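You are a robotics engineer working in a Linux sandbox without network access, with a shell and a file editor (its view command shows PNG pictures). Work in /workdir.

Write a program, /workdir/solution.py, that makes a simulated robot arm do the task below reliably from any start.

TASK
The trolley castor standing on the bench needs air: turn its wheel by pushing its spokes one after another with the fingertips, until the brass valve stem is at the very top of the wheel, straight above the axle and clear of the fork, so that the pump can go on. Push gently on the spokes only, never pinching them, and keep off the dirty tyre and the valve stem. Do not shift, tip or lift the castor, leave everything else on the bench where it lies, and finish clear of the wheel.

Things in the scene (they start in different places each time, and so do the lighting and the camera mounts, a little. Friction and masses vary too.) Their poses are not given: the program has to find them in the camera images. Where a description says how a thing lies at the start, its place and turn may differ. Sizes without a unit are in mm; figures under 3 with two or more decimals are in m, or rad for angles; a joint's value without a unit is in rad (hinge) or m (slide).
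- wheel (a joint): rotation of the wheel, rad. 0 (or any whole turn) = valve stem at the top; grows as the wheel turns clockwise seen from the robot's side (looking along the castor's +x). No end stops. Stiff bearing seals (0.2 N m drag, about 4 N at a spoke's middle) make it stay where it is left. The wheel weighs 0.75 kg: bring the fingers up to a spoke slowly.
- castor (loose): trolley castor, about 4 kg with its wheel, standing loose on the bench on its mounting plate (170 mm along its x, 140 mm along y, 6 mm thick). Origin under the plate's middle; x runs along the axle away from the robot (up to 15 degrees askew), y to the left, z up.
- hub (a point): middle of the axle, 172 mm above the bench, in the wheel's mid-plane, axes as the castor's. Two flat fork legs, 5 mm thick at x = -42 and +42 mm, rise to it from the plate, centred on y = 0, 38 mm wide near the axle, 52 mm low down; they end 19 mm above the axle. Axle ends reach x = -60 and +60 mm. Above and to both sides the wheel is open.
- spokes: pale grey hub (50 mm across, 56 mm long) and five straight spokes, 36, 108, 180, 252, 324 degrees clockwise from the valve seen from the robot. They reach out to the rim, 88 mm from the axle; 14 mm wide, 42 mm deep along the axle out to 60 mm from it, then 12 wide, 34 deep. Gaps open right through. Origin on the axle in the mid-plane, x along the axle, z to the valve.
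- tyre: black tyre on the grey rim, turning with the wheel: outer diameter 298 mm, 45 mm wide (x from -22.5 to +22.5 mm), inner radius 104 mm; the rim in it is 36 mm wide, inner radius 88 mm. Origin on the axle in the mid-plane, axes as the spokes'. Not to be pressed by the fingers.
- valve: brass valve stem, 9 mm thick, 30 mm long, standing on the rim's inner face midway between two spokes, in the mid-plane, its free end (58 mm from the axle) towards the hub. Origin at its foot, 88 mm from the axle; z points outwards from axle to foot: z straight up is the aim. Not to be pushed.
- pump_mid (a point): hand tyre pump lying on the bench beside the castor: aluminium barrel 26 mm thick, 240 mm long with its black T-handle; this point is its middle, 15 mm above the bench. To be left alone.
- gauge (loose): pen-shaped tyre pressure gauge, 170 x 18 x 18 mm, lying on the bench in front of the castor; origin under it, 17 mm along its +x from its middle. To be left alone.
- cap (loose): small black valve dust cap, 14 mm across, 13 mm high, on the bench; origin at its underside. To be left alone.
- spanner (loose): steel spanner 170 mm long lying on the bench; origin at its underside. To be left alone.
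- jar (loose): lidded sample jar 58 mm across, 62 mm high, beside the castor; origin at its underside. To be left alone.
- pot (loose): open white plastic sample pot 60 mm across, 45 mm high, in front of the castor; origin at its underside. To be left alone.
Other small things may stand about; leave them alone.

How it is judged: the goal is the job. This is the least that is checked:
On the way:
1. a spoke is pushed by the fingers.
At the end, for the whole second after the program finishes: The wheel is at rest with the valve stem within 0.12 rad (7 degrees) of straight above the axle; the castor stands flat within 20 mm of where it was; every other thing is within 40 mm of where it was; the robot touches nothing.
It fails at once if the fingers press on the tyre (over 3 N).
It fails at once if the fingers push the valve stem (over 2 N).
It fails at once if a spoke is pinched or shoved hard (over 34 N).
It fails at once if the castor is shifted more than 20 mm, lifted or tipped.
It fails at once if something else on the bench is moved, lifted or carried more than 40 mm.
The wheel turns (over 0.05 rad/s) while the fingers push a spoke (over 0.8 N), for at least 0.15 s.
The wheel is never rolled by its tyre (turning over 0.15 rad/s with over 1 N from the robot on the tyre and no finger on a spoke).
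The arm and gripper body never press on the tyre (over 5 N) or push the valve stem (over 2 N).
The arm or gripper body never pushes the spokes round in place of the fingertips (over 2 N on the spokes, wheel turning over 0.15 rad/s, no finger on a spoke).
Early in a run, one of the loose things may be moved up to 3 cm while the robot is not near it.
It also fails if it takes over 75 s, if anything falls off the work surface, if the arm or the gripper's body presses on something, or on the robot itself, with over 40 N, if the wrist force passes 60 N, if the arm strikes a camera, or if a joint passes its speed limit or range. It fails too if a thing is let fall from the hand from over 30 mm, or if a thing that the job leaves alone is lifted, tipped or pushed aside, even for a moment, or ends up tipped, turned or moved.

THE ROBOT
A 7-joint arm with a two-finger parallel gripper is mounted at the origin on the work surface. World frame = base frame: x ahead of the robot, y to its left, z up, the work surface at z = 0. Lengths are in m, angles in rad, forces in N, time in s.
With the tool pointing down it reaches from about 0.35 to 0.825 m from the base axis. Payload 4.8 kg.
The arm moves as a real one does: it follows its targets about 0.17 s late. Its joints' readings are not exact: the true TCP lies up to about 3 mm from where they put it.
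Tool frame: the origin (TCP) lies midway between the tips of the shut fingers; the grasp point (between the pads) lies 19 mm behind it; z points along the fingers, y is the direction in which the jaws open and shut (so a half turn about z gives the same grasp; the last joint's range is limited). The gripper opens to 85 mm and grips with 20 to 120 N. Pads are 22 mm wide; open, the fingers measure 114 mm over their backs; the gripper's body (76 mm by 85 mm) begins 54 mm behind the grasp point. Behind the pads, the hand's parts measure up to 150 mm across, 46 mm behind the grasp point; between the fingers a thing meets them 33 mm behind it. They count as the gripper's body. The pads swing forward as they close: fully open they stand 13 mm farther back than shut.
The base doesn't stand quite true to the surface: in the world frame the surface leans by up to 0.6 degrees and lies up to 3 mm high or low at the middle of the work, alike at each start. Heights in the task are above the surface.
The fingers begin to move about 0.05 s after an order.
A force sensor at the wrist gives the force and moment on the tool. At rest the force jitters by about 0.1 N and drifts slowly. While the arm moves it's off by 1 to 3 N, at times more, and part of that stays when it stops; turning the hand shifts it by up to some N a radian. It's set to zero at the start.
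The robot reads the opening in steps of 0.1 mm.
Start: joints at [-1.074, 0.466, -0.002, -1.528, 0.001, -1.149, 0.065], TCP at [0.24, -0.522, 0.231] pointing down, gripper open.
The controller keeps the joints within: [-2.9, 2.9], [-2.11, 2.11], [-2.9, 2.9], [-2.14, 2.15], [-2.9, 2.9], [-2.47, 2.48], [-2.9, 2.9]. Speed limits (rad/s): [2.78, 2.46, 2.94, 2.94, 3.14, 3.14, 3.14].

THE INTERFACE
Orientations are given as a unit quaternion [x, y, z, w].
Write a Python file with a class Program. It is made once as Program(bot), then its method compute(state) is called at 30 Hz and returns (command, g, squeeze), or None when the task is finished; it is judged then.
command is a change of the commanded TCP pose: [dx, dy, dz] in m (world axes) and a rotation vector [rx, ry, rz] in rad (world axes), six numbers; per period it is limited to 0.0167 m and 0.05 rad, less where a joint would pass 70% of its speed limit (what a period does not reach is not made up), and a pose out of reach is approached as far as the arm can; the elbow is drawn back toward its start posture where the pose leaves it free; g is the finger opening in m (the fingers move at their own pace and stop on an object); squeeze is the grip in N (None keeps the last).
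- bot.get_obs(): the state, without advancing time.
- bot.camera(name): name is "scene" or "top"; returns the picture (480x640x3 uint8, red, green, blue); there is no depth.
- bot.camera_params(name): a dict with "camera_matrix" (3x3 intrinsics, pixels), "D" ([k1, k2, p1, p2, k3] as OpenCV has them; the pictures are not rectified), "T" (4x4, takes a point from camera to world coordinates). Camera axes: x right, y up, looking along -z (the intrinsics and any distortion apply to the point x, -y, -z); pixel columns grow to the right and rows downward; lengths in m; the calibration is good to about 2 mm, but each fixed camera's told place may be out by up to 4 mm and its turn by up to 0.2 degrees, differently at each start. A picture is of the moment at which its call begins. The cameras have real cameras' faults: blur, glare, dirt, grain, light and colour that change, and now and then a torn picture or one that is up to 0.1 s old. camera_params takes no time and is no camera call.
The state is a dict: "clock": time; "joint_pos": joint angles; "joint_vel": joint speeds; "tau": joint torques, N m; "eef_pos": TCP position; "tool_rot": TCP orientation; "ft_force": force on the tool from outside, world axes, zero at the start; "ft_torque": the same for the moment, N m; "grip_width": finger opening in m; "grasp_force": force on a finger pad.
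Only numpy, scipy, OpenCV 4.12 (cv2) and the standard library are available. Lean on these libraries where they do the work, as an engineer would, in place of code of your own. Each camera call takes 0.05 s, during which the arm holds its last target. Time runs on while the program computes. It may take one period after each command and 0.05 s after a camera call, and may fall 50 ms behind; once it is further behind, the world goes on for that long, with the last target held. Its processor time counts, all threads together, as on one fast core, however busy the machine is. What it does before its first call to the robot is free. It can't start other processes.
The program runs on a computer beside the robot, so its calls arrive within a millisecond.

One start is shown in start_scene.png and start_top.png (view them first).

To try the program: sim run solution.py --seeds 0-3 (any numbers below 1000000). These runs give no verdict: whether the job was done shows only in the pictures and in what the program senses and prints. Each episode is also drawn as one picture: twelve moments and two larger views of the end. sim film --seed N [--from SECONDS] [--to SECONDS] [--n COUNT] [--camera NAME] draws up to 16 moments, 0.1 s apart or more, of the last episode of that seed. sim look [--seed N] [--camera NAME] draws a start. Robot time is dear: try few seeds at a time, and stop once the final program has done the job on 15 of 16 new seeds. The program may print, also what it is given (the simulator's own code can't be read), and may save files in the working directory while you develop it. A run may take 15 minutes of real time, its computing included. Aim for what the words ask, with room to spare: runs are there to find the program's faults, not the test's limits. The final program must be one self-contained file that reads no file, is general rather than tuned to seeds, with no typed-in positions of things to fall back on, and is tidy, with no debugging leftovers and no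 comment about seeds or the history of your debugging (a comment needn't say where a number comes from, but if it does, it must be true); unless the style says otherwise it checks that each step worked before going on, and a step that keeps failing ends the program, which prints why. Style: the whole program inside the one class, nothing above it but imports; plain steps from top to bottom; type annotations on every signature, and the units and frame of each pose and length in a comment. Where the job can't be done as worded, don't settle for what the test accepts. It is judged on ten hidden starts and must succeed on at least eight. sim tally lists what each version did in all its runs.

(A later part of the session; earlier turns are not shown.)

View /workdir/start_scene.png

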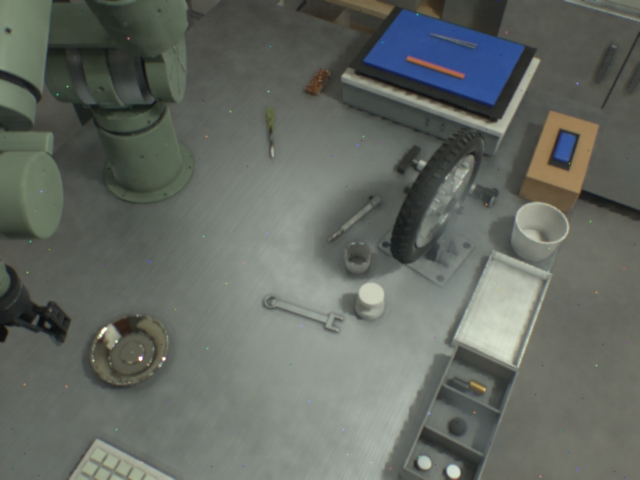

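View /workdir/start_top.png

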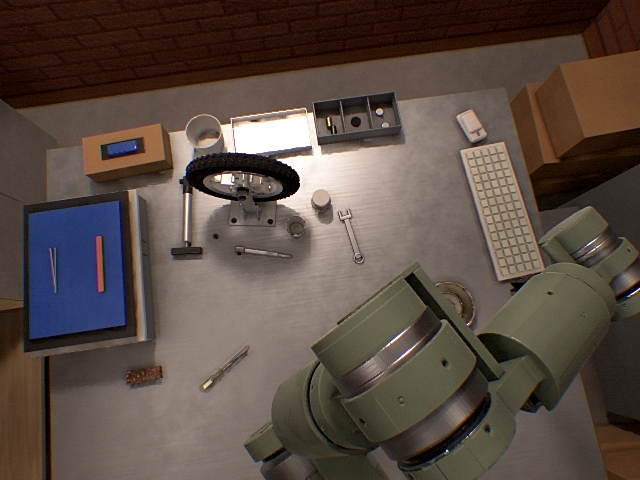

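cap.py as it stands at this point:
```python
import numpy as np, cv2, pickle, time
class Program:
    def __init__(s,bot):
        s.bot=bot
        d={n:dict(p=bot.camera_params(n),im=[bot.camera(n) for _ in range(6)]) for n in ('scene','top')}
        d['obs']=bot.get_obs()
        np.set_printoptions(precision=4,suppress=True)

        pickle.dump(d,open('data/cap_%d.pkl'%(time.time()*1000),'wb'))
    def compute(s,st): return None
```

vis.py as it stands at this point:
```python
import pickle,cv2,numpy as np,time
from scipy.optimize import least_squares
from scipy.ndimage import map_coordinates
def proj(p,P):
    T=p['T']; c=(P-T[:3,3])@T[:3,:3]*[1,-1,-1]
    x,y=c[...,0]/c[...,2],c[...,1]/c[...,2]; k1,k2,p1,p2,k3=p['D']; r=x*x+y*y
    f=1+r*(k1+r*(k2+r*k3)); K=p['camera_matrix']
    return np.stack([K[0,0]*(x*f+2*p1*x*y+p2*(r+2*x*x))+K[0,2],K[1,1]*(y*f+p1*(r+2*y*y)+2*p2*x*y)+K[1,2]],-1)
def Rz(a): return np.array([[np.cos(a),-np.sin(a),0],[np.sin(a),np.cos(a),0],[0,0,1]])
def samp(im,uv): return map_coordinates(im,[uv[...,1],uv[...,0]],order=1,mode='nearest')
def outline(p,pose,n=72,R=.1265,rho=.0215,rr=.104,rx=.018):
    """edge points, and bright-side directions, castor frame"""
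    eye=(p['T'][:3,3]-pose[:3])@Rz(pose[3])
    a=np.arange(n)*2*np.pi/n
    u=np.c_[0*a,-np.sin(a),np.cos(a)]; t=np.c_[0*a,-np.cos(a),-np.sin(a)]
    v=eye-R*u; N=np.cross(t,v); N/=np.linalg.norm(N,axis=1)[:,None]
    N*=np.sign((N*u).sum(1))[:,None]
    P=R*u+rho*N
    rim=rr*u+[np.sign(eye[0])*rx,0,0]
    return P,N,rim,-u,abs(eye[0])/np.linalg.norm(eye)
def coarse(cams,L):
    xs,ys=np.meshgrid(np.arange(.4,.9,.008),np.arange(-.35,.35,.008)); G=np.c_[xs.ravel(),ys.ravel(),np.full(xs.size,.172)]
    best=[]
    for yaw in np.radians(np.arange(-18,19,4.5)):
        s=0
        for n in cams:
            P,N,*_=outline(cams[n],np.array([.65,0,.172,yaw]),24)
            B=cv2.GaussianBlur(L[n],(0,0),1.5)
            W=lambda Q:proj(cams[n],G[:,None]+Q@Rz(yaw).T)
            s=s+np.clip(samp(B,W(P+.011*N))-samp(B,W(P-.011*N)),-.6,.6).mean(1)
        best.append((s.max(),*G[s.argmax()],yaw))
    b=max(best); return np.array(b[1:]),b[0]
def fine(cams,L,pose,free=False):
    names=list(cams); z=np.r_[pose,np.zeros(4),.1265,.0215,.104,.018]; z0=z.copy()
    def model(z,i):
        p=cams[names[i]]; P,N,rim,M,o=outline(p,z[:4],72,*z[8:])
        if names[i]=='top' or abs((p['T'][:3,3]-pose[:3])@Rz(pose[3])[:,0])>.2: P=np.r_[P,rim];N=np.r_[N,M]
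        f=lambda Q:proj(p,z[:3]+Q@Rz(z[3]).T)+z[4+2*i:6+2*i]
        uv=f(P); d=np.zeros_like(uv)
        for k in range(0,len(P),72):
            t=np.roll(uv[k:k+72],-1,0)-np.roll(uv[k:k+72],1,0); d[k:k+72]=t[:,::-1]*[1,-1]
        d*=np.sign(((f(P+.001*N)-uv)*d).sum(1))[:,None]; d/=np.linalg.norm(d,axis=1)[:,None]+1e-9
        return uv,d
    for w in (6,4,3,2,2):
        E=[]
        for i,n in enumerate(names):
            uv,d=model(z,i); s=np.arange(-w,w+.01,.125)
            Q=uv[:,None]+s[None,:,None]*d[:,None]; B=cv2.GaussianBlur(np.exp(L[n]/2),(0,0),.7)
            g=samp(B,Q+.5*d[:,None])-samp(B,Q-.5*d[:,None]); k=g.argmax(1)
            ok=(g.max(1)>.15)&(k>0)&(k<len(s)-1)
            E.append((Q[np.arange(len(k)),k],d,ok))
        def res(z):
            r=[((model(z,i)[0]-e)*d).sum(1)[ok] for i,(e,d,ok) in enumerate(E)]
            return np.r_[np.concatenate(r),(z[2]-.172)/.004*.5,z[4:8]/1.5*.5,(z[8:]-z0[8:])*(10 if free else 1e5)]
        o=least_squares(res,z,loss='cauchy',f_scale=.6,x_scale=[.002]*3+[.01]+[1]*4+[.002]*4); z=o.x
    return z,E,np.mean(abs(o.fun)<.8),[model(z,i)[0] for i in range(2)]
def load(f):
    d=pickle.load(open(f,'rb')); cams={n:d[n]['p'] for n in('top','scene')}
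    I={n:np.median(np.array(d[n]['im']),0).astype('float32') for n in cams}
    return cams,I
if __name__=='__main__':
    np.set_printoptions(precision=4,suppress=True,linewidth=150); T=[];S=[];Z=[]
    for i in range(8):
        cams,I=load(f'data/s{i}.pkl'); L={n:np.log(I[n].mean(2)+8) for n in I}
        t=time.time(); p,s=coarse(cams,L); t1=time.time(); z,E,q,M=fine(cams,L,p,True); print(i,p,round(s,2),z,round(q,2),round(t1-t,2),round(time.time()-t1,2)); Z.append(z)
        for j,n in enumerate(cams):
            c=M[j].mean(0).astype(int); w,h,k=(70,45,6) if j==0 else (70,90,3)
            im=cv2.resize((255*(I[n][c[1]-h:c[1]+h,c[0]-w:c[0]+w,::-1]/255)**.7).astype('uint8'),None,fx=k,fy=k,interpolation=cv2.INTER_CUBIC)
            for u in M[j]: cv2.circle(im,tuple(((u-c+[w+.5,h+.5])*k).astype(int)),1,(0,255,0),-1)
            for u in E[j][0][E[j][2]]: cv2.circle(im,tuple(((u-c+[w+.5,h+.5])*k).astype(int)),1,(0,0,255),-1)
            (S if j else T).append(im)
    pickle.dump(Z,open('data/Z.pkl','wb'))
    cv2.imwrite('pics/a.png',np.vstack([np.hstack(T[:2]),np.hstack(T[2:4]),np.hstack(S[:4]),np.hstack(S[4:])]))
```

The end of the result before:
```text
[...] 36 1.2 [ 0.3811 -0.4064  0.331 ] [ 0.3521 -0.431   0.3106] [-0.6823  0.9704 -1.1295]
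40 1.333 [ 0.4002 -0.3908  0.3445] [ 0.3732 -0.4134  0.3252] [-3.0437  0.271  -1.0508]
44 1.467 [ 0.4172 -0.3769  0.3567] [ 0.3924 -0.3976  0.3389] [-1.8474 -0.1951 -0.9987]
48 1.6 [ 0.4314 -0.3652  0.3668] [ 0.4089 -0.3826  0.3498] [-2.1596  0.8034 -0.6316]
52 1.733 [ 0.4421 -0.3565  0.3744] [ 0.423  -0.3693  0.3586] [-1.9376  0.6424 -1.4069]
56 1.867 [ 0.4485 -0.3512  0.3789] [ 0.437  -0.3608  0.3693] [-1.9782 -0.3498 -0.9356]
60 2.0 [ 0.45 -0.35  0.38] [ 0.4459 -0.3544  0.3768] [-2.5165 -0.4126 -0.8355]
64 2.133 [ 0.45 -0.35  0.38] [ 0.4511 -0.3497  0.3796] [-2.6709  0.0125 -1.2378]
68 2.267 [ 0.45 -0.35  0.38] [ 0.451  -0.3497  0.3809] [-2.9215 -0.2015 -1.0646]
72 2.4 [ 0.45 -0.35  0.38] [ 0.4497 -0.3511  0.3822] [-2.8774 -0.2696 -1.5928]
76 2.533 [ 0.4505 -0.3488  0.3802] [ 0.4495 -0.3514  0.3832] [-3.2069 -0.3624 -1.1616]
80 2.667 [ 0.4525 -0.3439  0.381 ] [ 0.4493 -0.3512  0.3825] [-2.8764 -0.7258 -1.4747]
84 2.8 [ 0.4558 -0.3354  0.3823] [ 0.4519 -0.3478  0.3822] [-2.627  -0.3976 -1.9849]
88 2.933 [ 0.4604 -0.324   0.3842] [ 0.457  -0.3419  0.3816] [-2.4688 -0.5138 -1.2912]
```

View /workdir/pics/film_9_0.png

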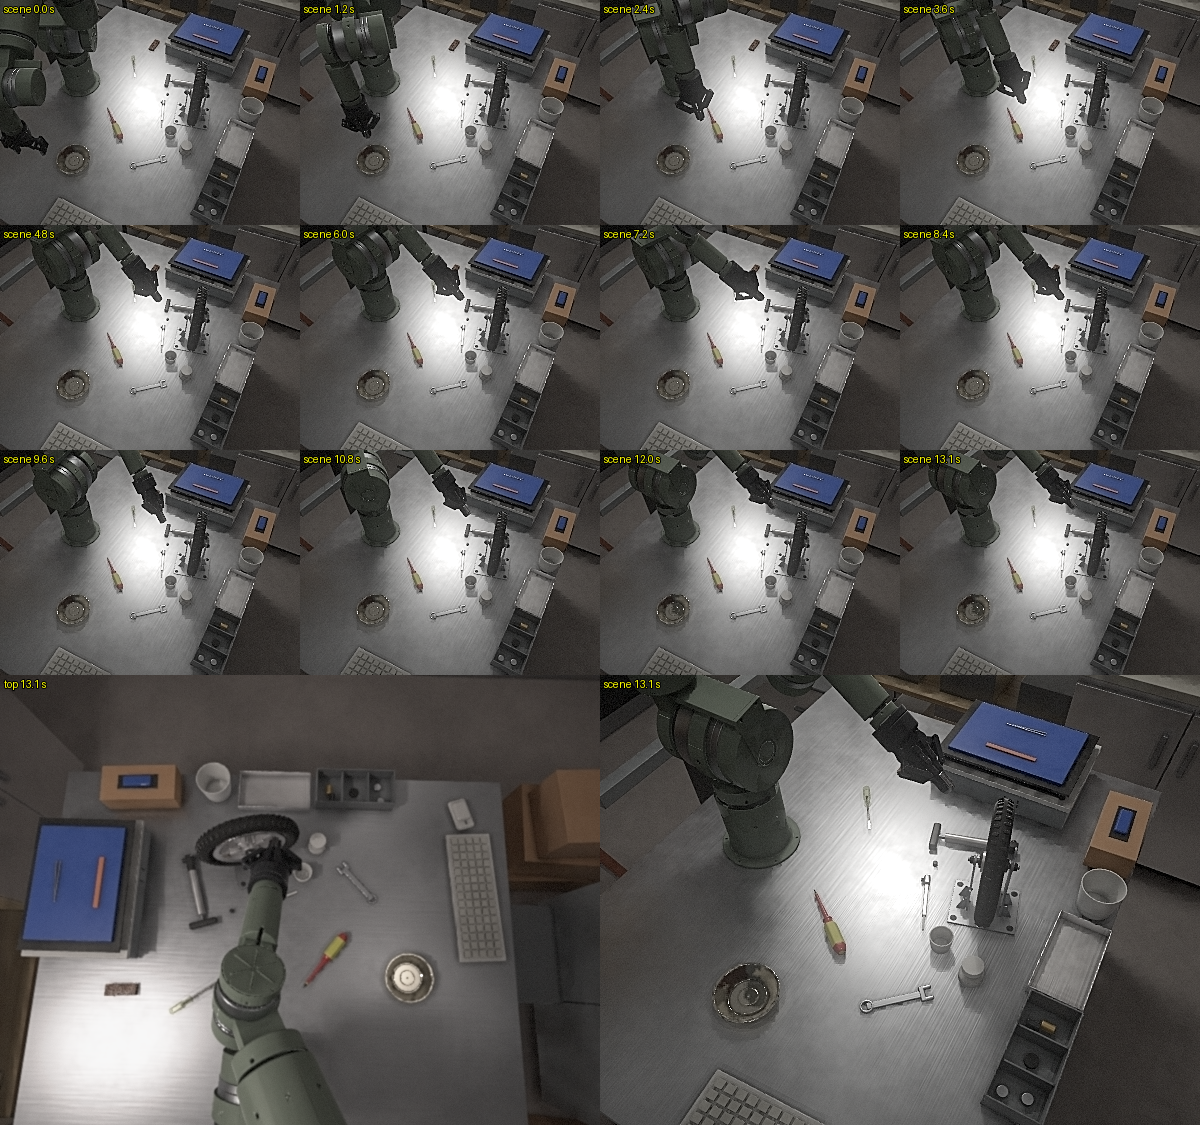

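```bash
cd /workdir; python3 - <<'E'
s=open('vis.py').read()
s=s.replace("return np.r_[np.concatenate(r),(z[2]-.172)/.004*.5,z[4:8]/1.5*.5,(z[8:]-z0[8:])*(10 if free else 1e5)]","r=np.concatenate(r); r=np.sign(r)*.6*np.sqrt(np.log1p((r/.6)**2))\n            return np.r_[r,(z[2]-.172)/.003*.5,z[4:8]/1.5*.5,(z[8:]-z0[8:])*(10 if free else 1e5)]")
s=s.replace("loss='cauchy',f_scale=.6,","").replace(".1265,.0215,.104,.018]",".1300,.0200,.105,.0175]")
open('vis.py','w').write(s)
E
python3 vis.py
cat > ph.py <<'E'
from vis import *
def rays(p,z,shift,ss=2,rad=.09):
    a=np.linspace(0,6.3,40); eye=(p['T'][:3,3]-z[:3])@Rz(z[3]); sg=np.sign(eye[0])
    uv=proj(p,z[:3]+np.c_[0*a+sg*.018,.104*np.sin(a),.104*np.cos(a)]@Rz(z[3]).T)+shift
    lo=np.floor(uv.min(0)).astype(int)-2; hi=np.ceil(uv.max(0)).astype(int)+3
    U,V=np.meshgrid(lo[0]-.5+(np.arange((hi[0]-lo[0])*ss)+.5)/ss,lo[1]-.5+(np.arange((hi[1]-lo[1])*ss)+.5)/ss)
    n=cv2.undistortPoints((np.stack([U,V],-1)-shift).reshape(-1,1,2),p['camera_matrix'],p['D']).reshape(*U.shape,2)
    d=np.dstack([n[...,0],-n[...,1],-np.ones(U.shape)])@p['T'][:3,:3].T@Rz(z[3])
    return eye,d,lo,hi
def render(eye,d,th,valve=False):
    """march in depth; label"""
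    sg=np.sign(eye[0]); lab=np.zeros(d.shape[:2],int); 
    for x in np.arange(.0225,-.012,-.001):
        P=eye+d*((sg*x-eye[0])/d[...,:1]); r=np.hypot(P[...,1],P[...,2]); a=np.arctan2(-P[...,1],P[...,2])-th
        k=np.floor(a/(2*np.pi/5)); b=a-(k+.5)*2*np.pi/5; s,t=r*np.cos(b),r*np.sin(b); k=k.astype(int)%5
        new=np.zeros_like(lab)
        new[(abs(t)<.006)&(x<.017)]=1; new[(abs(t)<.007)&(s<.06)&(x<.021)]=2
        front=((new==1)&(x>.016))|((new==2)&(x>.020))
        new=np.where(new>0,10+k*4+new+2*front-1,0)
        new[r<.025]=3; new[(r>.088)&(x<.018)]=1 if x>.017 else 2; new[r>.104]=4
        if valve: new[(np.hypot(r*np.sin(a),x)<.0045)&(r*np.cos(a)>.058)&(r<.088)]=5
        lab=np.where(lab==0,new,lab)
    return lab
if __name__=='__main__':
  Z=pickle.load(open('data/Z.pkl','rb'));T=[]
  for i in range(8):
    cams,I=load(f'data/s{i}.pkl'); z=Z[i]
    for j,n in enumerate(cams):
        eye,d,lo,hi=rays(cams[n],z,z[4+2*j:6+2*j],3)
        print(i,n,round(np.degrees(np.arcsin(eye[0]/np.linalg.norm(eye)))),[round((render(eye,d,np.radians(a),True)==5).sum()/9) for a in range(0,360,12)])
E
python3 ph.py
```

```text
0 [0.648  0.074  0.172  0.3142] 1.01 [ 0.6459  0.0869  0.1733  0.2649  0.3933  0.8998 -0.6828  0.2203  0.1284  0.0218  0.1058  0.0169] 0.97 0.48 0.38
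1 [0.656  0.01   0.172  0.1571] 1.14 [ 0.6617  0.0131  0.1705  0.1631 -0.6041  1.6735  0.2078  1.1697  0.1298  0.0208  0.1047  0.0172] 0.93 0.33 0.31
2 [0.552  0.058  0.172  0.0785] 1.06 [ 0.5571  0.0737  0.1729  0.1179  0.2661  1.4922 -3.9096 -1.9423  0.1298  0.0211  0.105   0.0174] 0.93 0.36 0.49
3 [ 0.584  -0.166   0.172  -0.0785] 1.0 [ 0.595  -0.1646  0.1724 -0.0122  1.2871  1.911  -3.2649 -0.2811  0.1311  0.0201  0.105   0.0177] 0.97 0.34 0.39
4 [0.68   0.074  0.172  0.1571] 1.14 [ 0.6829  0.0686  0.1743  0.1924  0.1824  0.404   0.3852 -0.1369  0.1286  0.0211  0.1051  0.017 ] 0.96 0.33 0.5
5 [ 0.656  -0.022   0.172  -0.3142] 1.06 [ 0.6644 -0.0206  0.1762 -0.3663 -0.6302  2.0038 -1.8033  0.0105  0.1295  0.0195  0.1053  0.017 ] 0.96 0.37 0.54
6 [ 0.68   -0.086   0.172  -0.2356] 1.13 [ 0.6808 -0.0923  0.1733 -0.1906 -0.9645  0.8222 -1.1718 -1.2144  0.1309  0.0199  0.1052  0.0175] 0.98 0.35 0.32
7 [ 0.584   0.122   0.172  -0.3142] 0.93 [ 0.5898  0.1303  0.1716 -0.2675  0.7083  0.9596 -0.4094 -0.2987  0.1312  0.02    0.1049  0.0178] 0.92 0.34 0.36
0 top -21 [0, 0, 0, 0, 0, 2, 7, 10, 10, 9, 6, 3, 0, 1, 3, 3, 4, 2, 0, 1, 5, 8, 11, 11, 9, 5, 1, 0, 0, 0]
0 scene -1 [0, 0, 0, 0, 0, 0, 0, 0, 0, 0, 0, 0, 0, 0, 0, 0, 0, 0, 0, 0, 0, 0, 0, 0, 0, 0, 0, 0, 0, 0]
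1 top -21 [0, 0, 0, 0, 1, 4, 8, 10, 11, 8, 5, 2, 0, 1, 4, 3, 4, 1, 0, 2, 6, 8, 11, 10, 8, 3, 1, 0, 0, 0]
1 scene 2 [0, 0, 0, 0, 0, 0, 0, 0, 0, 0, 0, 0, 0, 0, 0, 0, 0, 0, 0, 0, 0, 0, 0, 0, 0, 0, 0, 0, 0, 0]
2 top -16 [0, 0, 0, 0, 0, 0, 0, 0, 0, 1, 0, 0, 0, 0, 0, 0, 0, 0, 0, 0, 0, 0, 1, 0, 1, 0, 0, 0, 0, 0]
2 scene 8 [0, 0, 0, 0, 0, 0, 0, 0, 0, 0, 0, 0, 0, 0, 0, 0, 0, 0, 0, 0, 0, 0, 0, 0, 0, 0, 0, 0, 0, 0]
3 top -15 [0, 0, 0, 0, 0, 0, 0, 0, 0, 0, 0, 0, 0, 0, 0, 0, 0, 0, 0, 0, 0, 0, 0, 0, 0, 0, 0, 0, 0, 0]
3 scene 13 [0, 0, 0, 0, 0, 0, 0, 0, 0, 0, 0, 0, 0, 0, 0, 0, 0, 0, 0, 0, 0, 0, 0, 0, 0, 0, 0, 0, 0, 0]
4 top -21 [0, 0, 0, 0, 0, 3, 7, 10, 12, 11, 7, 4, 0, 1, 4, 3, 4, 3, 0, 1, 5, 9, 12, 11, 10, 5, 2, 0, 0, 0]
4 scene 1 [0, 0, 0, 0, 0, 0, 0, 0, 0, 0, 0, 0, 0, 0, 0, 0, 0, 0, 0, 0, 0, 0, 0, 0, 0, 0, 0, 0, 0, 0]
5 top -18 [0, 0, 0, 0, 0, 0, 1, 3, 2, 3, 2, 1, 0, 0, 0, 0, 0, 0, 0, 0, 1, 1, 2, 2, 2, 2, 0, 0, 0, 0]
5 scene 21 [0, 0, 0, 0, 0, 0, 1, 3, 10, 19, 22, 23, 16, 10, 1, 1, 6, 7, 6, 7, 2, 0, 8, 15, 22, 23, 21, 14, 5, 1]
6 top -21 [0, 0, 0, 0, 1, 3, 9, 12, 13, 11, 8, 4, 0, 1, 4, 4, 5, 3, 1, 1, 6, 10, 14, 13, 11, 5, 2, 1, 0, 0]
6 scene 14 [0, 0, 0, 0, 0, 0, 0, 0, 0, 0, 0, 0, 0, 0, 0, 0, 0, 0, 0, 0, 0, 0, 0, 0, 0, 0, 0, 0, 0, 0]
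7 top -14 [0, 0, 0, 0, 0, 0, 0, 0, 0, 0, 0, 0, 0, 0, 0, 0, 0, 0, 0, 0, 0, 0, 0, 0, 0, 0, 0, 0, 0, 0]
7 scene 20 [0, 0, 0, 0, 0, 0, 0, 0, 3, 10, 15, 16, 15, 10, 6, 0, 1, 5, 4, 5, 3, 0, 1, 8, 12, 18, 17, 15, 7, 2]
```

```bash
cd /workdir; cat > ph2.py <<'E'
from ph import *
def edges(eye,th):
    """visible spoke edge sample points (castor frame) with their directions"""
    sg=np.sign(eye[0]); P=[];D=[]
    for side in (-1,1):
        for s in np.arange(.030,.087,.002):
            P.append([sg*(.021 if s<.06 else .017),side*(.007 if s<.06 else .006),s]);D.append([0,0,1])
        for s,w,h in((.06,.007,.021),(.088,.006,.017)):
            for x in np.arange(-h,h,.002): P.append([sg*x,side*(w+.0003),s]);D.append([1,0,0])
    P=np.array(P);D=np.array(D,float)
    from scipy.spatial.transform import Rotation as R
    Rs=R.from_rotvec(np.outer(th+np.radians(36+72*np.arange(5)),[1,0,0])).as_matrix()
    P=np.einsum('kij,nj->kni',Rs,P).reshape(-1,3);D=np.einsum('kij,nj->kni',Rs,D).reshape(-1,3)
    v=eye-P; v/=np.linalg.norm(v,axis=1)[:,None]
    Q=P[:,None]+v[:,None]*np.arange(.004,.15,.004)[None,:,None]
    x=abs(Q[...,0]); r=np.hypot(Q[...,1],Q[...,2]); b=(np.arctan2(-Q[...,1],Q[...,2])-th)%(2*np.pi/5)-np.pi/5
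    s,t=r*np.cos(b),abs(r*np.sin(b))
    hit=((t<.006)&(x<.017)&(r<.1))|((t<.007)&(s<.06)&(x<.021))|((r<.025)&(x<.028))|((r>.088)&(r<.12)&(x<.018))|(np.hypot(r-.128,x)<.022)|((x>.038)&(x<.046)&(abs(Q[...,1])<.022)&(Q[...,2]<.019))
    ok=~hit.any(1)
    return P[ok],D[ok]
def score(p,z,sh,im,ths):
    eye=(p['T'][:3,3]-z[:3])@Rz(z[3]); g=np.log(im.mean(2)+8)
    f=lambda Q:proj(p,z[:3]+Q@Rz(z[3]).T)+sh; out=[]
    g=cv2.GaussianBlur(g,(0,0),.5)
    for th in ths:
        P,D=edges(eye,th); uv=f(P); t=f(P+.002*D)-uv; w=np.linalg.norm(t,axis=1); t/=w[:,None]; n=t[:,::-1]*[1,-1]
        gn=np.hypot(samp(g,uv+.8*n)-samp(g,uv-.8*n),samp(g,uv+1.3*n)+samp(g,uv-1.3*n)-2*samp(g,uv)); gt=np.hypot(samp(g,uv+.8*t)-samp(g,uv-.8*t),samp(g,uv+1.3*t)+samp(g,uv-1.3*t)-2*samp(g,uv))
        out.append((w*(gn-gt)/(gn+gt+.06)).sum()/w.sum())
    return np.array(out)
if __name__=='__main__':
  Z=pickle.load(open('data/Z.pkl','rb'));T=[]; ths=np.radians(np.arange(0,72,2))
  for i in range(8):
    cams,I=load(f'data/s{i}.pkl'); z=Z[i]; t=time.time()
    s=score(cams['top'],z,z[4:6],I['top'],ths); print(i,s.argmax()*2,(s*100).astype(int),time.time()-t)
    p=cams['top'];eye=(p['T'][:3,3]-z[:3])@Rz(z[3]);P,D=edges(eye,ths[s.argmax()]);uv=proj(p,z[:3]+P@Rz(z[3]).T)+z[4:6]
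    c=(proj(p,z[:3])+[0,5]).astype(int);w,h,k=48,25,9
    im=I['top'][c[1]-h:c[1]+h,c[0]-w:c[0]+w,::-1];im=cv2.resize(np.clip(im*200/np.percentile(im[15:35,20:76],90),0,255).astype('uint8'),None,fx=k,fy=k,interpolation=cv2.INTER_CUBIC)
    for u in uv: cv2.circle(im,tuple(((u-c+[w+.5,h+.5])*k).astype(int)),1,(0,0,255),-1)
    T.append(im)
  cv2.imwrite('pics/a.png',np.vstack([np.hstack(T[i:i+2]) for i in (0,2,4,6)]))
E
python3 ph2.py
```

View /workdir/pics/a.png

```text
0 14 [ 9 11 10 12 17 20 23 24 23 20 14 12 10 10 11 12 10  9  9  7  7  5  3  0
 -2 -1 -1 -2 -5 -6 -5 -3  0  2  3  7] 0.08197259902954102
1 8 [20 23 24 26 28 26 22 23 21 18 13  9 10 11 10  8  8  6  6  7  6  3 -1 -2
 -4 -3 -1 -1  1  1  3  7 10 13 15 17] 0.08061933517456055
2 48 [ 7  5  6  6  5  4  3  4  2  2  1  1  2  2  5  8  8 13 15 18 18 22 24 28
 30 29 29 27 26 23 18 14 12 10  7  8] 0.07944869995117188
3 40 [ 0 -1 -2 -6 -7 -8 -6 -4 -2  0  0  0  2  6 10 13 15 19 23 25 25 25 22 18
 17 15 12 10  9  6  3  0  0  1  1  0] 0.08579254150390625
4 54 [  4   2   0  -2  -3  -4  -4  -4  -6  -9 -10 -10 -10  -9  -6  -3   0   2
   5   7   8   8  13  16  20  24  25  29  27  24  21  18  15  12   9   7] 0.08112502098083496
5 34 [-3 -3 -2 -1  2  3  4  6  8  9  9 10 12 16 19 20 23 24 21 21 19 17 17 15
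 11 10  6  2  0  0 -2 -2 -3 -4 -3 -4] 0.07995343208312988
6 38 [-4 -4 -4 -3 -3 -2 -2 -3 -6 -5 -1  0  3  7 12 17 21 24 30 32 30 28 30 29
 25 20 15 13  7  5  1  1 -1 -3 -4 -4] 0.0812230110168457
7 4 [26 28 30 29 26 23 19 16 12 10 12 12  9  4  1  0 -1 -1 -1  0  1  3  5  6
  8 11 13 12 12 15 16 18 20 21 22 22] 0.0801396369934082
```

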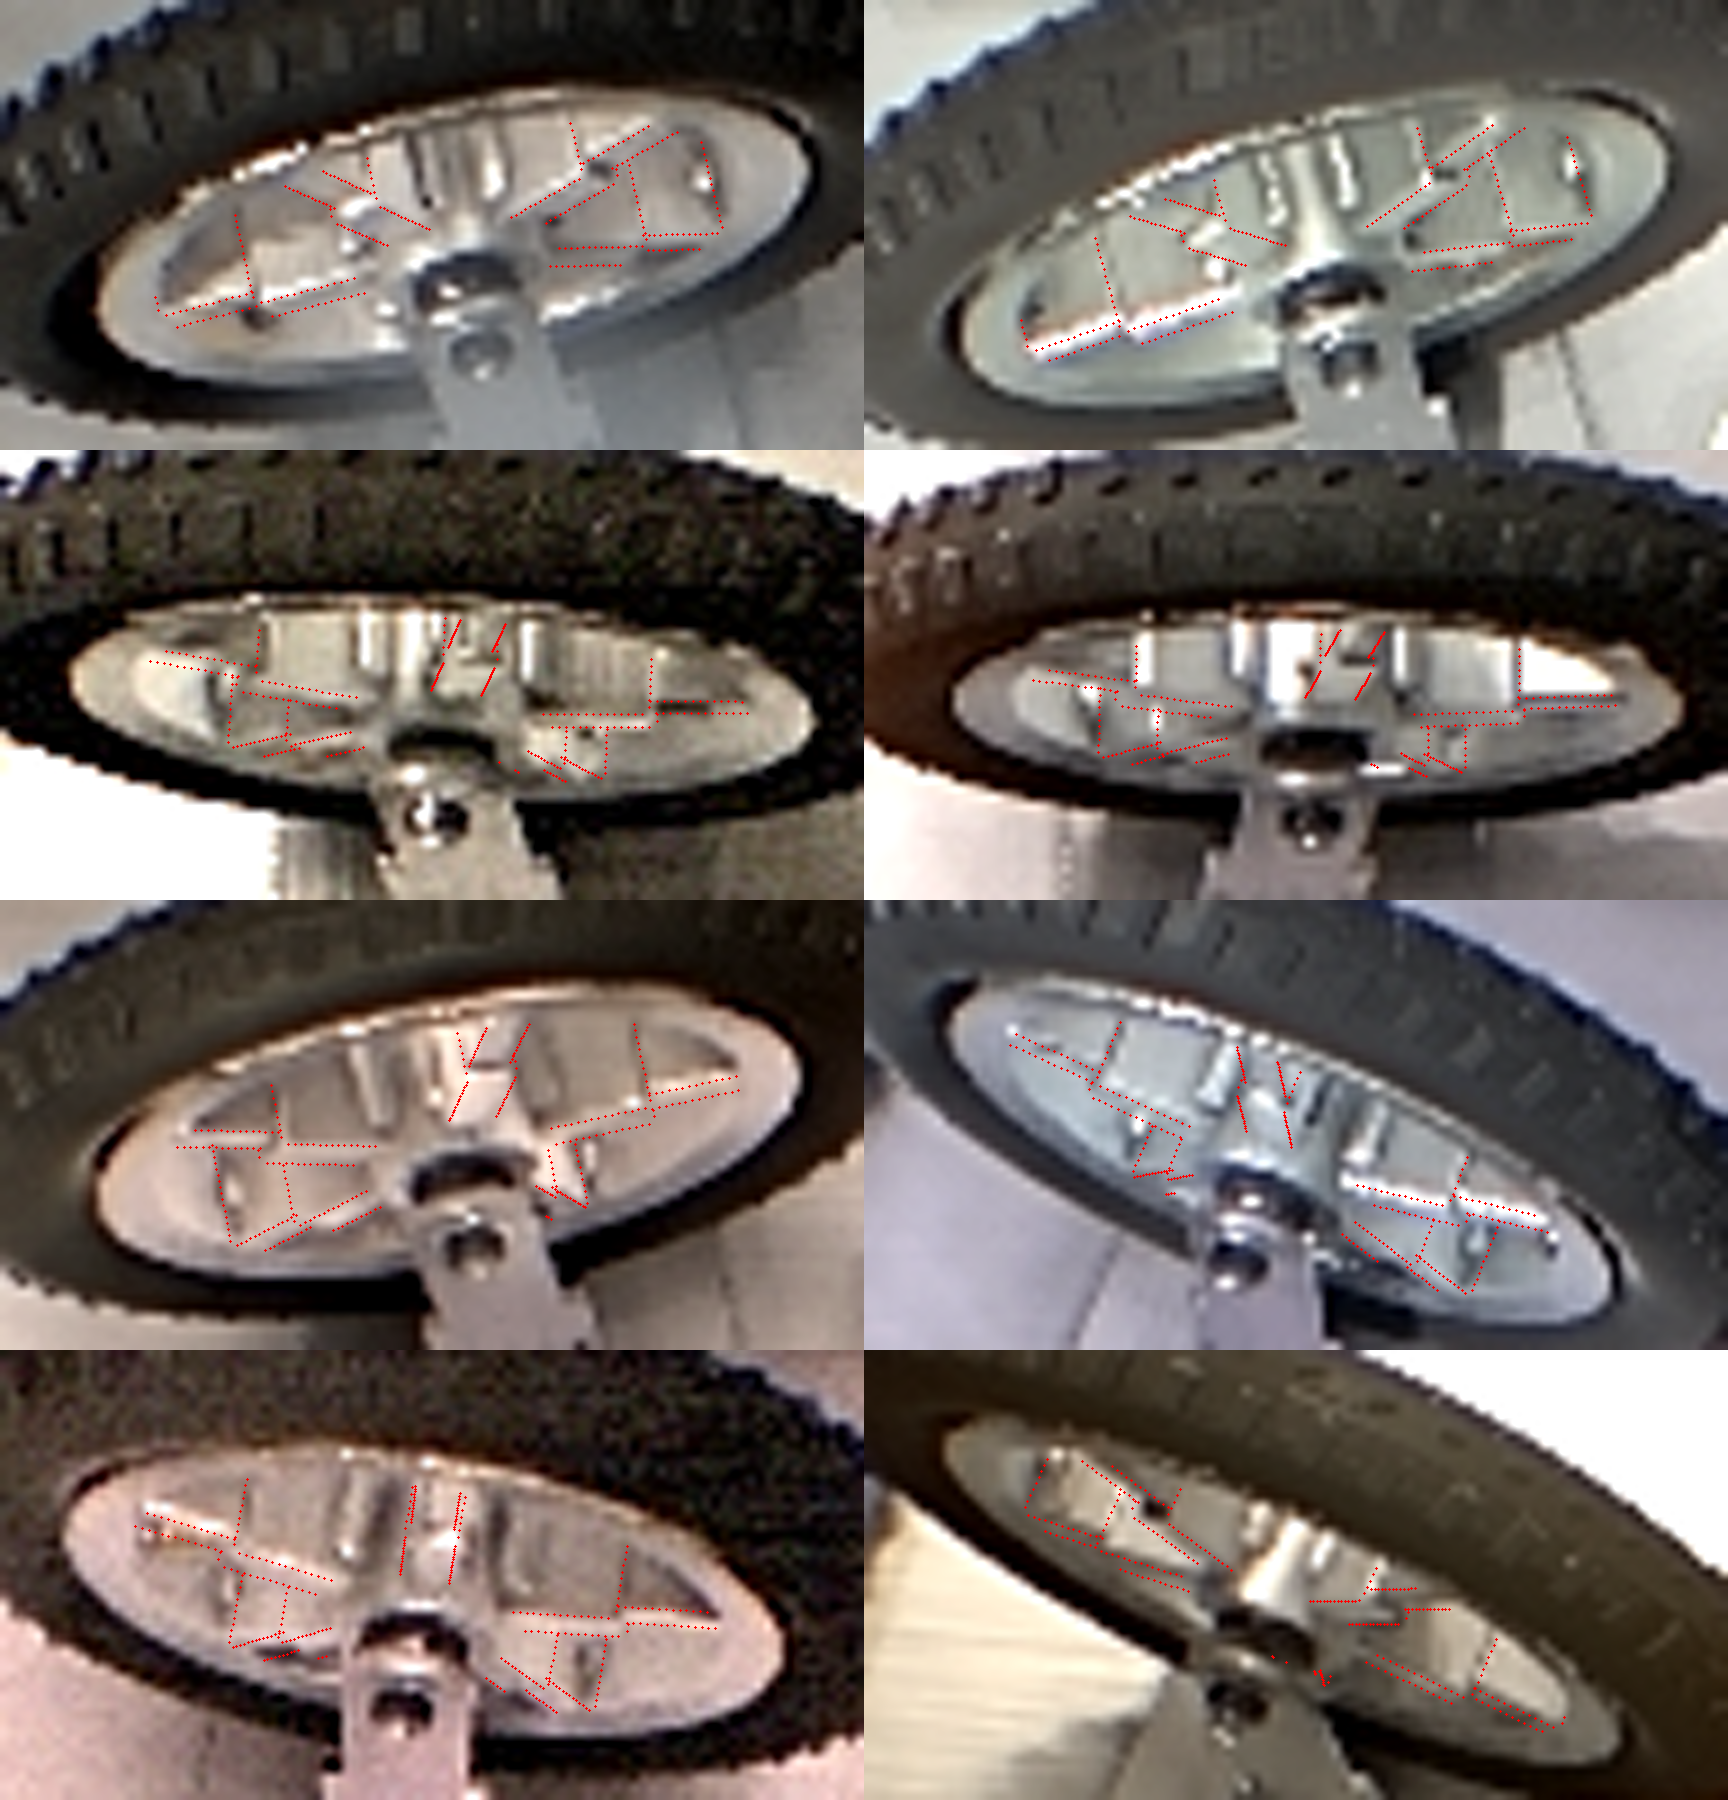

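```bash
cd /workdir; cat > iksim.py <<'E'
import numpy as np,pickle
from scipy.spatial.transform import Rotation as R, Slerp
np.set_printoptions(precision=2,suppress=True,linewidth=170)
(b,X)=pickle.load(open('data/km.pkl','rb'));X=X.reshape(8,3);sg=b[1]
q0=np.array([-1.074,0.466,-0.002,-1.528,0.001,-1.149,0.065])
def fk(q):
    r=np.eye(3);p=X[0].copy();ps=[];ax=[]
    for j in range(7):
        a=np.array([0,0,1.] if j%2==0 else [0,1.,0])*sg[j]; ps.append(p.copy());ax.append(r@a)
        r=r@R.from_rotvec(a*q[j]).as_matrix();p=p+r@X[j+1]
    J=np.array([np.r_[np.cross(a,p-o),a] for a,o in zip(ax,ps)]).T
    return p,R.from_matrix(r)*R.from_rotvec(b[2]),J,ps
def ik(q,p,r):
    for _ in range(3):
        P,O,J,_=fk(q);e=np.r_[p-P,(r*O.inv()).as_rotvec()];Ji=np.linalg.pinv(J)
        q=q+Ji@e+(np.eye(7)-Ji@J)@(q0-q)*.02
    return q
u=lambda a:np.array([0,-np.sin(a),np.cos(a)]);ex=np.array([1.,0,0]);S=np.array([0,0,.347]);L=.366
for hx,hy,yaw in [(.55,0,0),(.55,0,-.01),(.557,.074,.118),(.55,-.17,-.3),(.55,.17,.3),(.59,.13,-.27),(.595,-.165,0),(.69,0,.05),(.69,0,-.05),(.66,0,-.37),(.69,.17,-.3),(.69,-.17,.3)]:
    H=np.array([hx,hy,.172]);C=R.from_euler('z',yaw);found=None
    for be in np.radians(np.arange(35,66)):
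        for s in(1,-1):
            lam=s*np.radians(72);d=np.cos(be)*ex-np.sin(be)*u(lam);e=np.sin(be)*ex+np.cos(be)*u(lam)
            tcp=lambda x,a:H+C.apply(x*ex+.064*u(s*np.radians(a))-.011*e)
            if min(np.linalg.norm(tcp(-.034,a)-L*C.apply(d)-S) for a in(15,60,110))>.435: found=1;break
        if found:break
    y=s*u(lam+np.pi/2);O=C*R.from_matrix(np.c_[np.cross(y,d),y,d])
    P0,O0,*_=fk(q0)
    O=min((O,O*R.from_euler('z',np.pi)),key=lambda o:0)
    for flip in (0,1):
        Of=O*R.from_euler('z',np.pi*flip);goal=tcp(-.034,72)-.05*C.apply(d)
        def sph(p,o): w=p-L*o.apply([0,0,1])-S;n=np.linalg.norm(w);return np.array([np.arctan2(w[1],w[0]),np.arcsin(w[2]/n),n])
        a,c=sph(P0,O0),sph(goal,Of);rel=lambda o,az:R.from_euler('z',-az)*o
        sl=Slerp([0,1],R.concatenate([rel(O0,a[0]),rel(Of,c[0])]));q=q0.copy();Q=[];PP=[]
        for t in np.linspace(0,1,60):
            az,el,n=a+t*(c-a);el+=.25*np.sin(np.pi*t);o=R.from_euler('z',az)*sl(t);p=S+n*np.array([np.cos(el)*np.cos(az),np.cos(el)*np.sin(az),np.sin(el)])+L*o.apply([0,0,1])
            q=ik(q,p,o);Q.append(q);PP.append(C.inv().apply(p-H))
        for an in list(range(72,110,2))+list(range(110,14,-2)):
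            q=ik(q,tcp(-.034,an),Of);Q.append(q)
        Q=np.array(Q);PP=np.array(PP)
        print((hx,hy,yaw),s,round(np.degrees(be)),flip,'rot',round((sl(0).inv()*sl(1)).magnitude(),2),'q',q,'max',abs(Q).max(0),'dq',abs(np.diff(Q[:60],axis=0)).max().round(3),'xmax',PP[:,0].max().round(3),'zmin',PP[:,2].min().round(3),'elb',fk(q)[3][3])
E
python3 iksim.py
```

```text
(0.55, 0, 0) 1 58 0 rot 1.39 q [-1.15  0.63  0.47 -2.06  1.13 -1.2  -1.15] max [1.25 0.85 0.53 2.06 1.13 1.3  1.2 ] dq 0.028 xmax -0.062 zmin 0.031 elb [ 0.16 -0.26  0.7 ]
(0.55, 0, 0) 1 58 1 rot 2.72 q [-0.92  0.65  0.16 -1.98  1.21 -1.36  1.94] max [1.07 0.87 0.16 1.98 1.21 1.82 1.94] dq 0.037 xmax -0.07 zmin 0.031 elb [ 0.2  -0.22  0.71]
(0.55, 0, -0.01) -1 57 0 rot 2.72 q [ 0.24  0.65  0.63 -2.4  -1.42 -1.7  -1.52] max [1.07 0.89 0.92 2.4  1.44 1.95 1.52] dq 0.043 xmax -0.07 zmin 0.031 elb [0.3  0.12 0.69]
(0.55, 0, -0.01) -1 57 1 rot 1.4 q [ 0.43  0.64  0.39 -2.35 -1.41 -1.57  1.59] max [1.07 0.86 0.4  2.35 1.41 1.63 1.7 ] dq 0.036 xmax -0.035 zmin 0.031 elb [0.26 0.15 0.7 ]
(0.557, 0.074, 0.118) -1 56 0 rot 2.74 q [ 0.34  0.66  0.65 -2.39 -1.45 -1.71 -1.53] max [1.07 0.9  0.95 2.39 1.48 1.97 1.53] dq 0.044 xmax -0.071 zmin 0.031 elb [0.29 0.15 0.68]
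(0.557, 0.074, 0.118) -1 56 1 rot 1.39 q [ 0.49  0.65  0.45 -2.35 -1.45 -1.6   1.59] max [1.07 0.87 0.45 2.35 1.45 1.66 1.7 ] dq 0.037 xmax -0.038 zmin 0.031 elb [0.26 0.18 0.7 ]
(0.55, -0.17, -0.3) 1 55 0 rot 1.38 q [-1.33  0.64  0.34 -2.02  1.24 -1.23 -1.2 ] max [1.46 0.86 0.4  2.02 1.24 1.31 1.27] dq 0.03 xmax -0.059 zmin 0.03 elb [ 0.1  -0.28  0.7 ]
(0.55, -0.17, -0.3) 1 55 1 rot 2.78 q [-1.16  0.67  0.12 -1.97  1.29 -1.35  1.91] max [1.22 0.88 0.17 1.97 1.29 1.82 1.92] dq 0.037 xmax -0.072 zmin 0.03 elb [ 0.14 -0.26  0.7 ]
(0.55, 0.17, 0.3) 1 55 0 rot 1.38 q [-0.92  0.64  0.61 -2.09  1.17 -1.1  -1.15] max [1.07 0.88 0.66 2.09 1.17 1.22 1.19] dq 0.028 xmax -0.069 zmin 0.03 elb [ 0.22 -0.23  0.69]
(0.55, 0.17, 0.3) 1 55 1 rot 2.78 q [-0.69  0.65  0.29 -2.01  1.25 -1.26  1.94] max [1.07 0.87 0.29 2.01 1.25 1.79 1.94] dq 0.038 xmax -0.072 zmin 0.03 elb [ 0.25 -0.17  0.7 ]
(0.59, 0.13, -0.27) -1 35 0 rot 2.7 q [ 0.53  0.8   0.48 -2.11 -1.46 -1.76 -1.55] max [1.07 1.01 0.88 2.11 1.54 2.07 1.57] dq 0.046 xmax -0.059 zmin 0.026 elb [0.29 0.21 0.64]
(0.59, 0.13, -0.27) -1 35 1 rot 1.49 q [ 0.68  0.8   0.28 -2.06 -1.42 -1.64  1.56] max [1.07 1.01 0.31 2.06 1.42 1.72 1.61] dq 0.036 xmax 0.06 zmin 0.026 elb [0.25 0.24 0.65]
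(0.595, -0.165, 0) 1 35 0 rot 1.44 q [-1.31  0.73  0.39 -1.99  1.34 -1.2  -1.32] max [1.44 0.95 0.47 1.99 1.34 1.25 1.36] dq 0.032 xmax -0.078 zmin 0.026 elb [ 0.12 -0.31  0.67]
(0.595, -0.165, 0) 1 35 1 rot 2.84 q [-1.19  0.73  0.23 -1.95  1.39 -1.29  1.81] max [1.24 0.95 0.24 1.95 1.39 1.81 1.83] dq 0.037 xmax -0.081 zmin 0.026 elb [ 0.15 -0.29  0.68]
(0.69, 0, 0.05) 1 37 0 rot 1.39 q [-0.89  0.72  0.32 -2.01  1.64 -1.11 -1.4 ] max [1.14 0.94 0.47 2.01 1.64 1.15 1.49] dq 0.039 xmax -0.078 zmin 0.026 elb [ 0.23 -0.23  0.68]
(0.69, 0, 0.05) 1 37 1 rot 3.06 q [-0.95  0.72  0.4  -2.03  1.62 -1.06  1.73] max [1.07 0.93 0.4  2.03 1.62 1.71 1.75] dq 0.04 xmax -0.081 zmin 0.026 elb [ 0.22 -0.25  0.68]
(0.69, 0, -0.05) -1 37 0 rot 3.06 q [ 0.3   0.73  0.17 -2.28 -2.01 -1.43 -1.49] max [1.07 0.94 0.65 2.31 2.01 1.74 1.53] dq 0.047 xmax -0.081 zmin 0.026 elb [0.3  0.12 0.68]
(0.69, 0, -0.05) -1 37 1 rot 1.39 q [ 0.08  0.74  0.46 -2.34 -2.04 -1.6   1.59] max [1.07 0.95 0.46 2.34 2.04 1.64 1.69] dq 0.041 xmax -0.056 zmin 0.026 elb [0.34 0.06 0.66]
(0.66, 0, -0.37) -1 35 0 rot 2.82 q [ 0.38  0.8   0.29 -2.07 -1.61 -1.59 -1.61] max [1.07 1.   0.74 2.07 1.67 1.94 1.62] dq 0.042 xmax -0.072 zmin 0.026 elb [0.31 0.16 0.65]
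(0.66, 0, -0.37) -1 35 1 rot 1.44 q [ 0.43  0.8   0.22 -2.06 -1.59 -1.54  1.53] max [1.07 1.01 0.22 2.06 1.59 1.59 1.58] dq 0.033 xmax 0.012 zmin 0.026 elb [0.3  0.17 0.66]
(0.69, 0.17, -0.3) -1 35 0 rot 2.75 q [ 0.62  0.92  0.27 -1.73 -1.5  -1.65 -1.8 ] max [1.07 1.12 0.81 1.73 1.63 2.13 1.83] dq 0.048 xmax -0.052 zmin 0.026 elb [0.3  0.25 0.61]
(0.69, 0.17, -0.3) -1 35 1 rot 1.47 q [ 0.76  0.95  0.08 -1.68 -1.41 -1.53  1.32] max [1.07 1.14 0.2  1.68 1.43 1.66 1.35] dq 0.036 xmax 0.059 zmin 0.026 elb [0.26 0.28 0.61]
(0.69, -0.17, 0.3) 1 35 0 rot 1.47 q [-1.32  0.93  0.75 -1.56  0.89 -1.18 -0.85] max [1.32 1.13 0.77 1.56 0.89 1.34 0.86] dq 0.027 xmax -0.081 zmin 0.026 elb [ 0.15 -0.38  0.58]
(0.69, -0.17, 0.3) 1 35 1 rot 2.75 q [-1.08  0.91  0.37 -1.45  1.11 -1.38  2.18] max [1.1  1.11 0.39 1.53 1.11 2.   2.22] dq 0.046 xmax -0.081 zmin 0.026 elb [ 0.21 -0.32  0.61]
```

```bash
cd /workdir; sed -i 's/range(6)/range(4)/' cap.py; for s in $(seq 8 31); do sim run cap.py --seeds $s >/dev/null; mv data/cap_* data/s$s.pkl; done
sed -i 's/np.arange(-18,19,4.5)/np.arange(-27,28,4.5)/' vis.py
cat > dist.py <<'E'
from ph2 import *
np.set_printoptions(precision=3,suppress=True,linewidth=150);Z=[];ths=np.radians(np.arange(0,72,2))
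for i in range(32):
    cams,I=load(f'data/s{i}.pkl'); L={n:np.log(I[n].mean(2)+8) for n in I}
    p,s=coarse(cams,L); z,E,q,M=fine(cams,L,p);Z.append(z);o=[]
    for j,n in enumerate(cams):
        eye,d,lo,hi=rays(cams[n],z,z[4+2*j:6+2*j],3)
        o+=[round(np.degrees(np.arcsin(eye[0]/np.linalg.norm(eye)))),round(max((render(eye,d,np.radians(a),True)==5).sum()/9 for a in (96,120,264,300)),1)]
    sc=score(cams['top'],z,z[4:6],I['top'],ths)
    print(i,round(s,2),z[:3],'yaw %.0f del %.0f dist %.3f'%(np.degrees(z[3]),np.degrees(z[3]-np.arctan2(z[1],z[0])),np.hypot(*z[:2])),z[4:8].round(1),round(q,2),[float(x) for x in o],sc.argmax()*2,np.ptp(sc).round(2))
pickle.dump(Z,open('data/Z.pkl','wb'))
E
python3 dist.py
python3 - <<'E'
import pickle,cv2,numpy as np
o=[]
for i in (3,4,6):
    d=pickle.load(open(f'/workdir/data/s{i}.pkl','rb'));im=np.mean(d['scene']['im'],0)[230:350,:110,::-1]
    o.append(cv2.resize((255*(im/255)**.5).astype('uint8'),None,fx=5,fy=5,interpolation=cv2.INTER_CUBIC))
cv2.imwrite('/workdir/pics/a.png',np.hstack(o))
E
```

View /workdir/pics/a.png

```text
0 1.01 [0.654 0.086 0.176] yaw 15 del 8 dist 0.660 [-0.   4.3 -4.7 -0.1] 0.99 [-21.0, 12.8, -2.0, 0.0] 14 0.32
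1 1.14 [0.661 0.01  0.174] yaw 9 del 8 dist 0.661 [-1.8  2.   1.1  1.5] 0.95 [-21.0, 11.0, 2.0, 0.0] 8 0.34
2 1.06 [0.556 0.069 0.179] yaw 7 del -0 dist 0.560 [-1.2  1.5 -2.8 -0.9] 0.94 [-16.0, 0.8, 8.0, 0.0] 48 0.29
3 1.0 [ 0.595 -0.167  0.177] yaw -1 del 15 dist 0.618 [ 0.3  2.4 -2.9 -0. ] 0.95 [-16.0, 0.0, 13.0, 0.0] 40 0.33
4 1.14 [0.682 0.064 0.176] yaw 11 del 5 dist 0.685 [-1.7  0.2  1.6  0.1] 0.93 [-21.0, 12.7, 1.0, 0.0] 54 0.4
5 1.12 [ 0.664 -0.018  0.172] yaw -21 del -20 dist 0.664 [ 0.3  1.3 -2.2 -0. ] 0.93 [-17.0, 2.2, 21.0, 22.8] 34 0.29
6 1.13 [ 0.681 -0.093  0.176] yaw -11 del -3 dist 0.687 [-1.3  1.3 -1.3 -0.8] 0.98 [-21.0, 14.0, 14.0, 0.0] 38 0.39
7 0.93 [0.59  0.128 0.175] yaw -15 del -28 dist 0.604 [-0.1  1.4 -0.4 -0. ] 0.93 [-14.0, 0.0, 21.0, 18.0] 4 0.32
8 0.97 [0.689 0.012 0.175] yaw -15 del -16 dist 0.690 [-1.2  2.9 -0.3  0.7] 0.95 [-20.0, 6.7, 16.0, 0.9] 22 0.36
9 1.19 [ 0.649 -0.026  0.18 ] yaw 9 del 11 dist 0.649 [-1.4 -0.  -1.1  0.8] 0.95 [-19.0, 6.6, 3.0, 0.0] 66 0.16
10 1.0 [ 0.606 -0.115  0.174] yaw -1 del 10 dist 0.617 [-0.6  3.2 -0.8 -0.5] 0.97 [-18.0, 3.0, 13.0, 0.0] 36 0.34
11 1.02 [ 0.658 -0.06   0.174] yaw -2 del 3 dist 0.661 [-1.3  2.6 -2.7  0.2] 0.97 [-19.0, 6.8, 9.0, 0.0] 54 0.38
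12 0.83 [0.562 0.022 0.174] yaw -6 del -8 dist 0.562 [-2.1  2.1 -0.9  1.5] 0.95 [-14.0, 0.0, 18.0, 5.9] 14 0.26
13 1.07 [0.607 0.109 0.179] yaw 5 del -5 dist 0.617 [-3.   0.  -1.   1.3] 0.94 [-17.0, 1.8, 6.0, 0.0] 44 0.27
14 1.11 [0.585 0.063 0.177] yaw 25 del 19 dist 0.588 [ 0.4  2.2 -3.4  0.1] 0.97 [-16.0, 0.8, -5.0, 0.0] 60 0.3
15 1.0 [0.603 0.01  0.175] yaw -31 del -32 dist 0.603 [-1.5  1.4 -0.6 -1. ] 0.99 [-11.0, 0.0, 28.0, 60.0] 46 0.14
16 0.74 [0.55  0.049 0.176] yaw 9 del 4 dist 0.552 [-0.4  2.8  1.1  0.7] 0.97 [-16.0, 0.9, 7.0, 0.0] 56 0.31
17 1.06 [0.63  0.054 0.177] yaw 10 del 5 dist 0.632 [-1.3  2.4  0.6  1.4] 0.95 [-19.0, 5.9, 3.0, 0.0] 66 0.32
18 0.85 [0.574 0.038 0.174] yaw -5 del -9 dist 0.575 [-0.4  2.3 -0.2 -0.2] 0.95 [-14.0, 0.0, 16.0, 0.8] 36 0.38
19 1.09 [0.629 0.023 0.176] yaw -7 del -9 dist 0.630 [-1.8  0.7 -2.2 -0.7] 0.97 [-17.0, 1.6, 15.0, 0.0] 6 0.3
20 1.09 [ 0.565 -0.062  0.178] yaw -15 del -9 dist 0.568 [-1.1  2.3 -1.3  0.2] 0.94 [-15.0, 0.0, 21.0, 21.8] 18 0.26
21 0.8 [0.676 0.033 0.178] yaw -16 del -19 dist 0.676 [-1.1 -0.6 -1.   0.6] 0.94 [-17.0, 2.0, 18.0, 6.6] 56 0.26
22 1.11 [0.672 0.028 0.174] yaw 23 del 21 dist 0.673 [ 0.4  2.2 -3.7 -0.5] 0.95 [-21.0, 12.7, -6.0, 0.0] 26 0.38
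23 0.96 [0.584 0.05  0.176] yaw 0 del -5 dist 0.586 [-0.2  1.9 -2.3 -0.3] 0.96 [-16.0, 0.8, 12.0, 0.0] 58 0.38
24 1.11 [ 0.58  -0.118  0.172] yaw -24 del -13 dist 0.592 [-0.9  2.4 -2.4  0.1] 0.96 [-16.0, 1.0, 25.0, 50.9] 50 0.29
25 0.76 [ 0.543 -0.058  0.173] yaw 8 del 14 dist 0.546 [-2.5  2.4 -0.3 -0.2] 0.92 [-14.0, 0.0, 10.0, 0.0] 26 0.24
26 1.07 [ 0.663 -0.119  0.173] yaw -16 del -6 dist 0.673 [-0.3  2.6 -1.4 -0. ] 0.96 [-19.0, 5.7, 17.0, 4.9] 14 0.36
27 1.09 [ 0.644 -0.067  0.177] yaw 10 del 16 dist 0.648 [-0.3  0.1  1.   0.3] 0.91 [-19.0, 5.4, 4.0, 0.0] 36 0.3
28 1.07 [ 0.636 -0.009  0.175] yaw -23 del -22 dist 0.636 [-1.   0.5  0.9 -0.6] 0.94 [-16.0, 1.0, 22.0, 27.7] 38 0.33
29 0.77 [0.587 0.027 0.175] yaw 6 del 3 dist 0.588 [-1.3  2.5 -0.4 -0.2] 0.95 [-16.0, 0.6, 9.0, 0.0] 44 0.33
30 0.86 [ 0.564 -0.053  0.172] yaw -2 del 3 dist 0.567 [-0.6  3.7  0.2 -0.2] 0.98 [-15.0, 0.0, 15.0, 0.0] 8 0.29
31 1.16 [ 0.577 -0.116  0.175] yaw 1 del 12 dist 0.589 [-1.5  1.1 -3.  -0.5] 0.98 [-17.0, 1.3, 13.0, 0.0] 62 0.37
```

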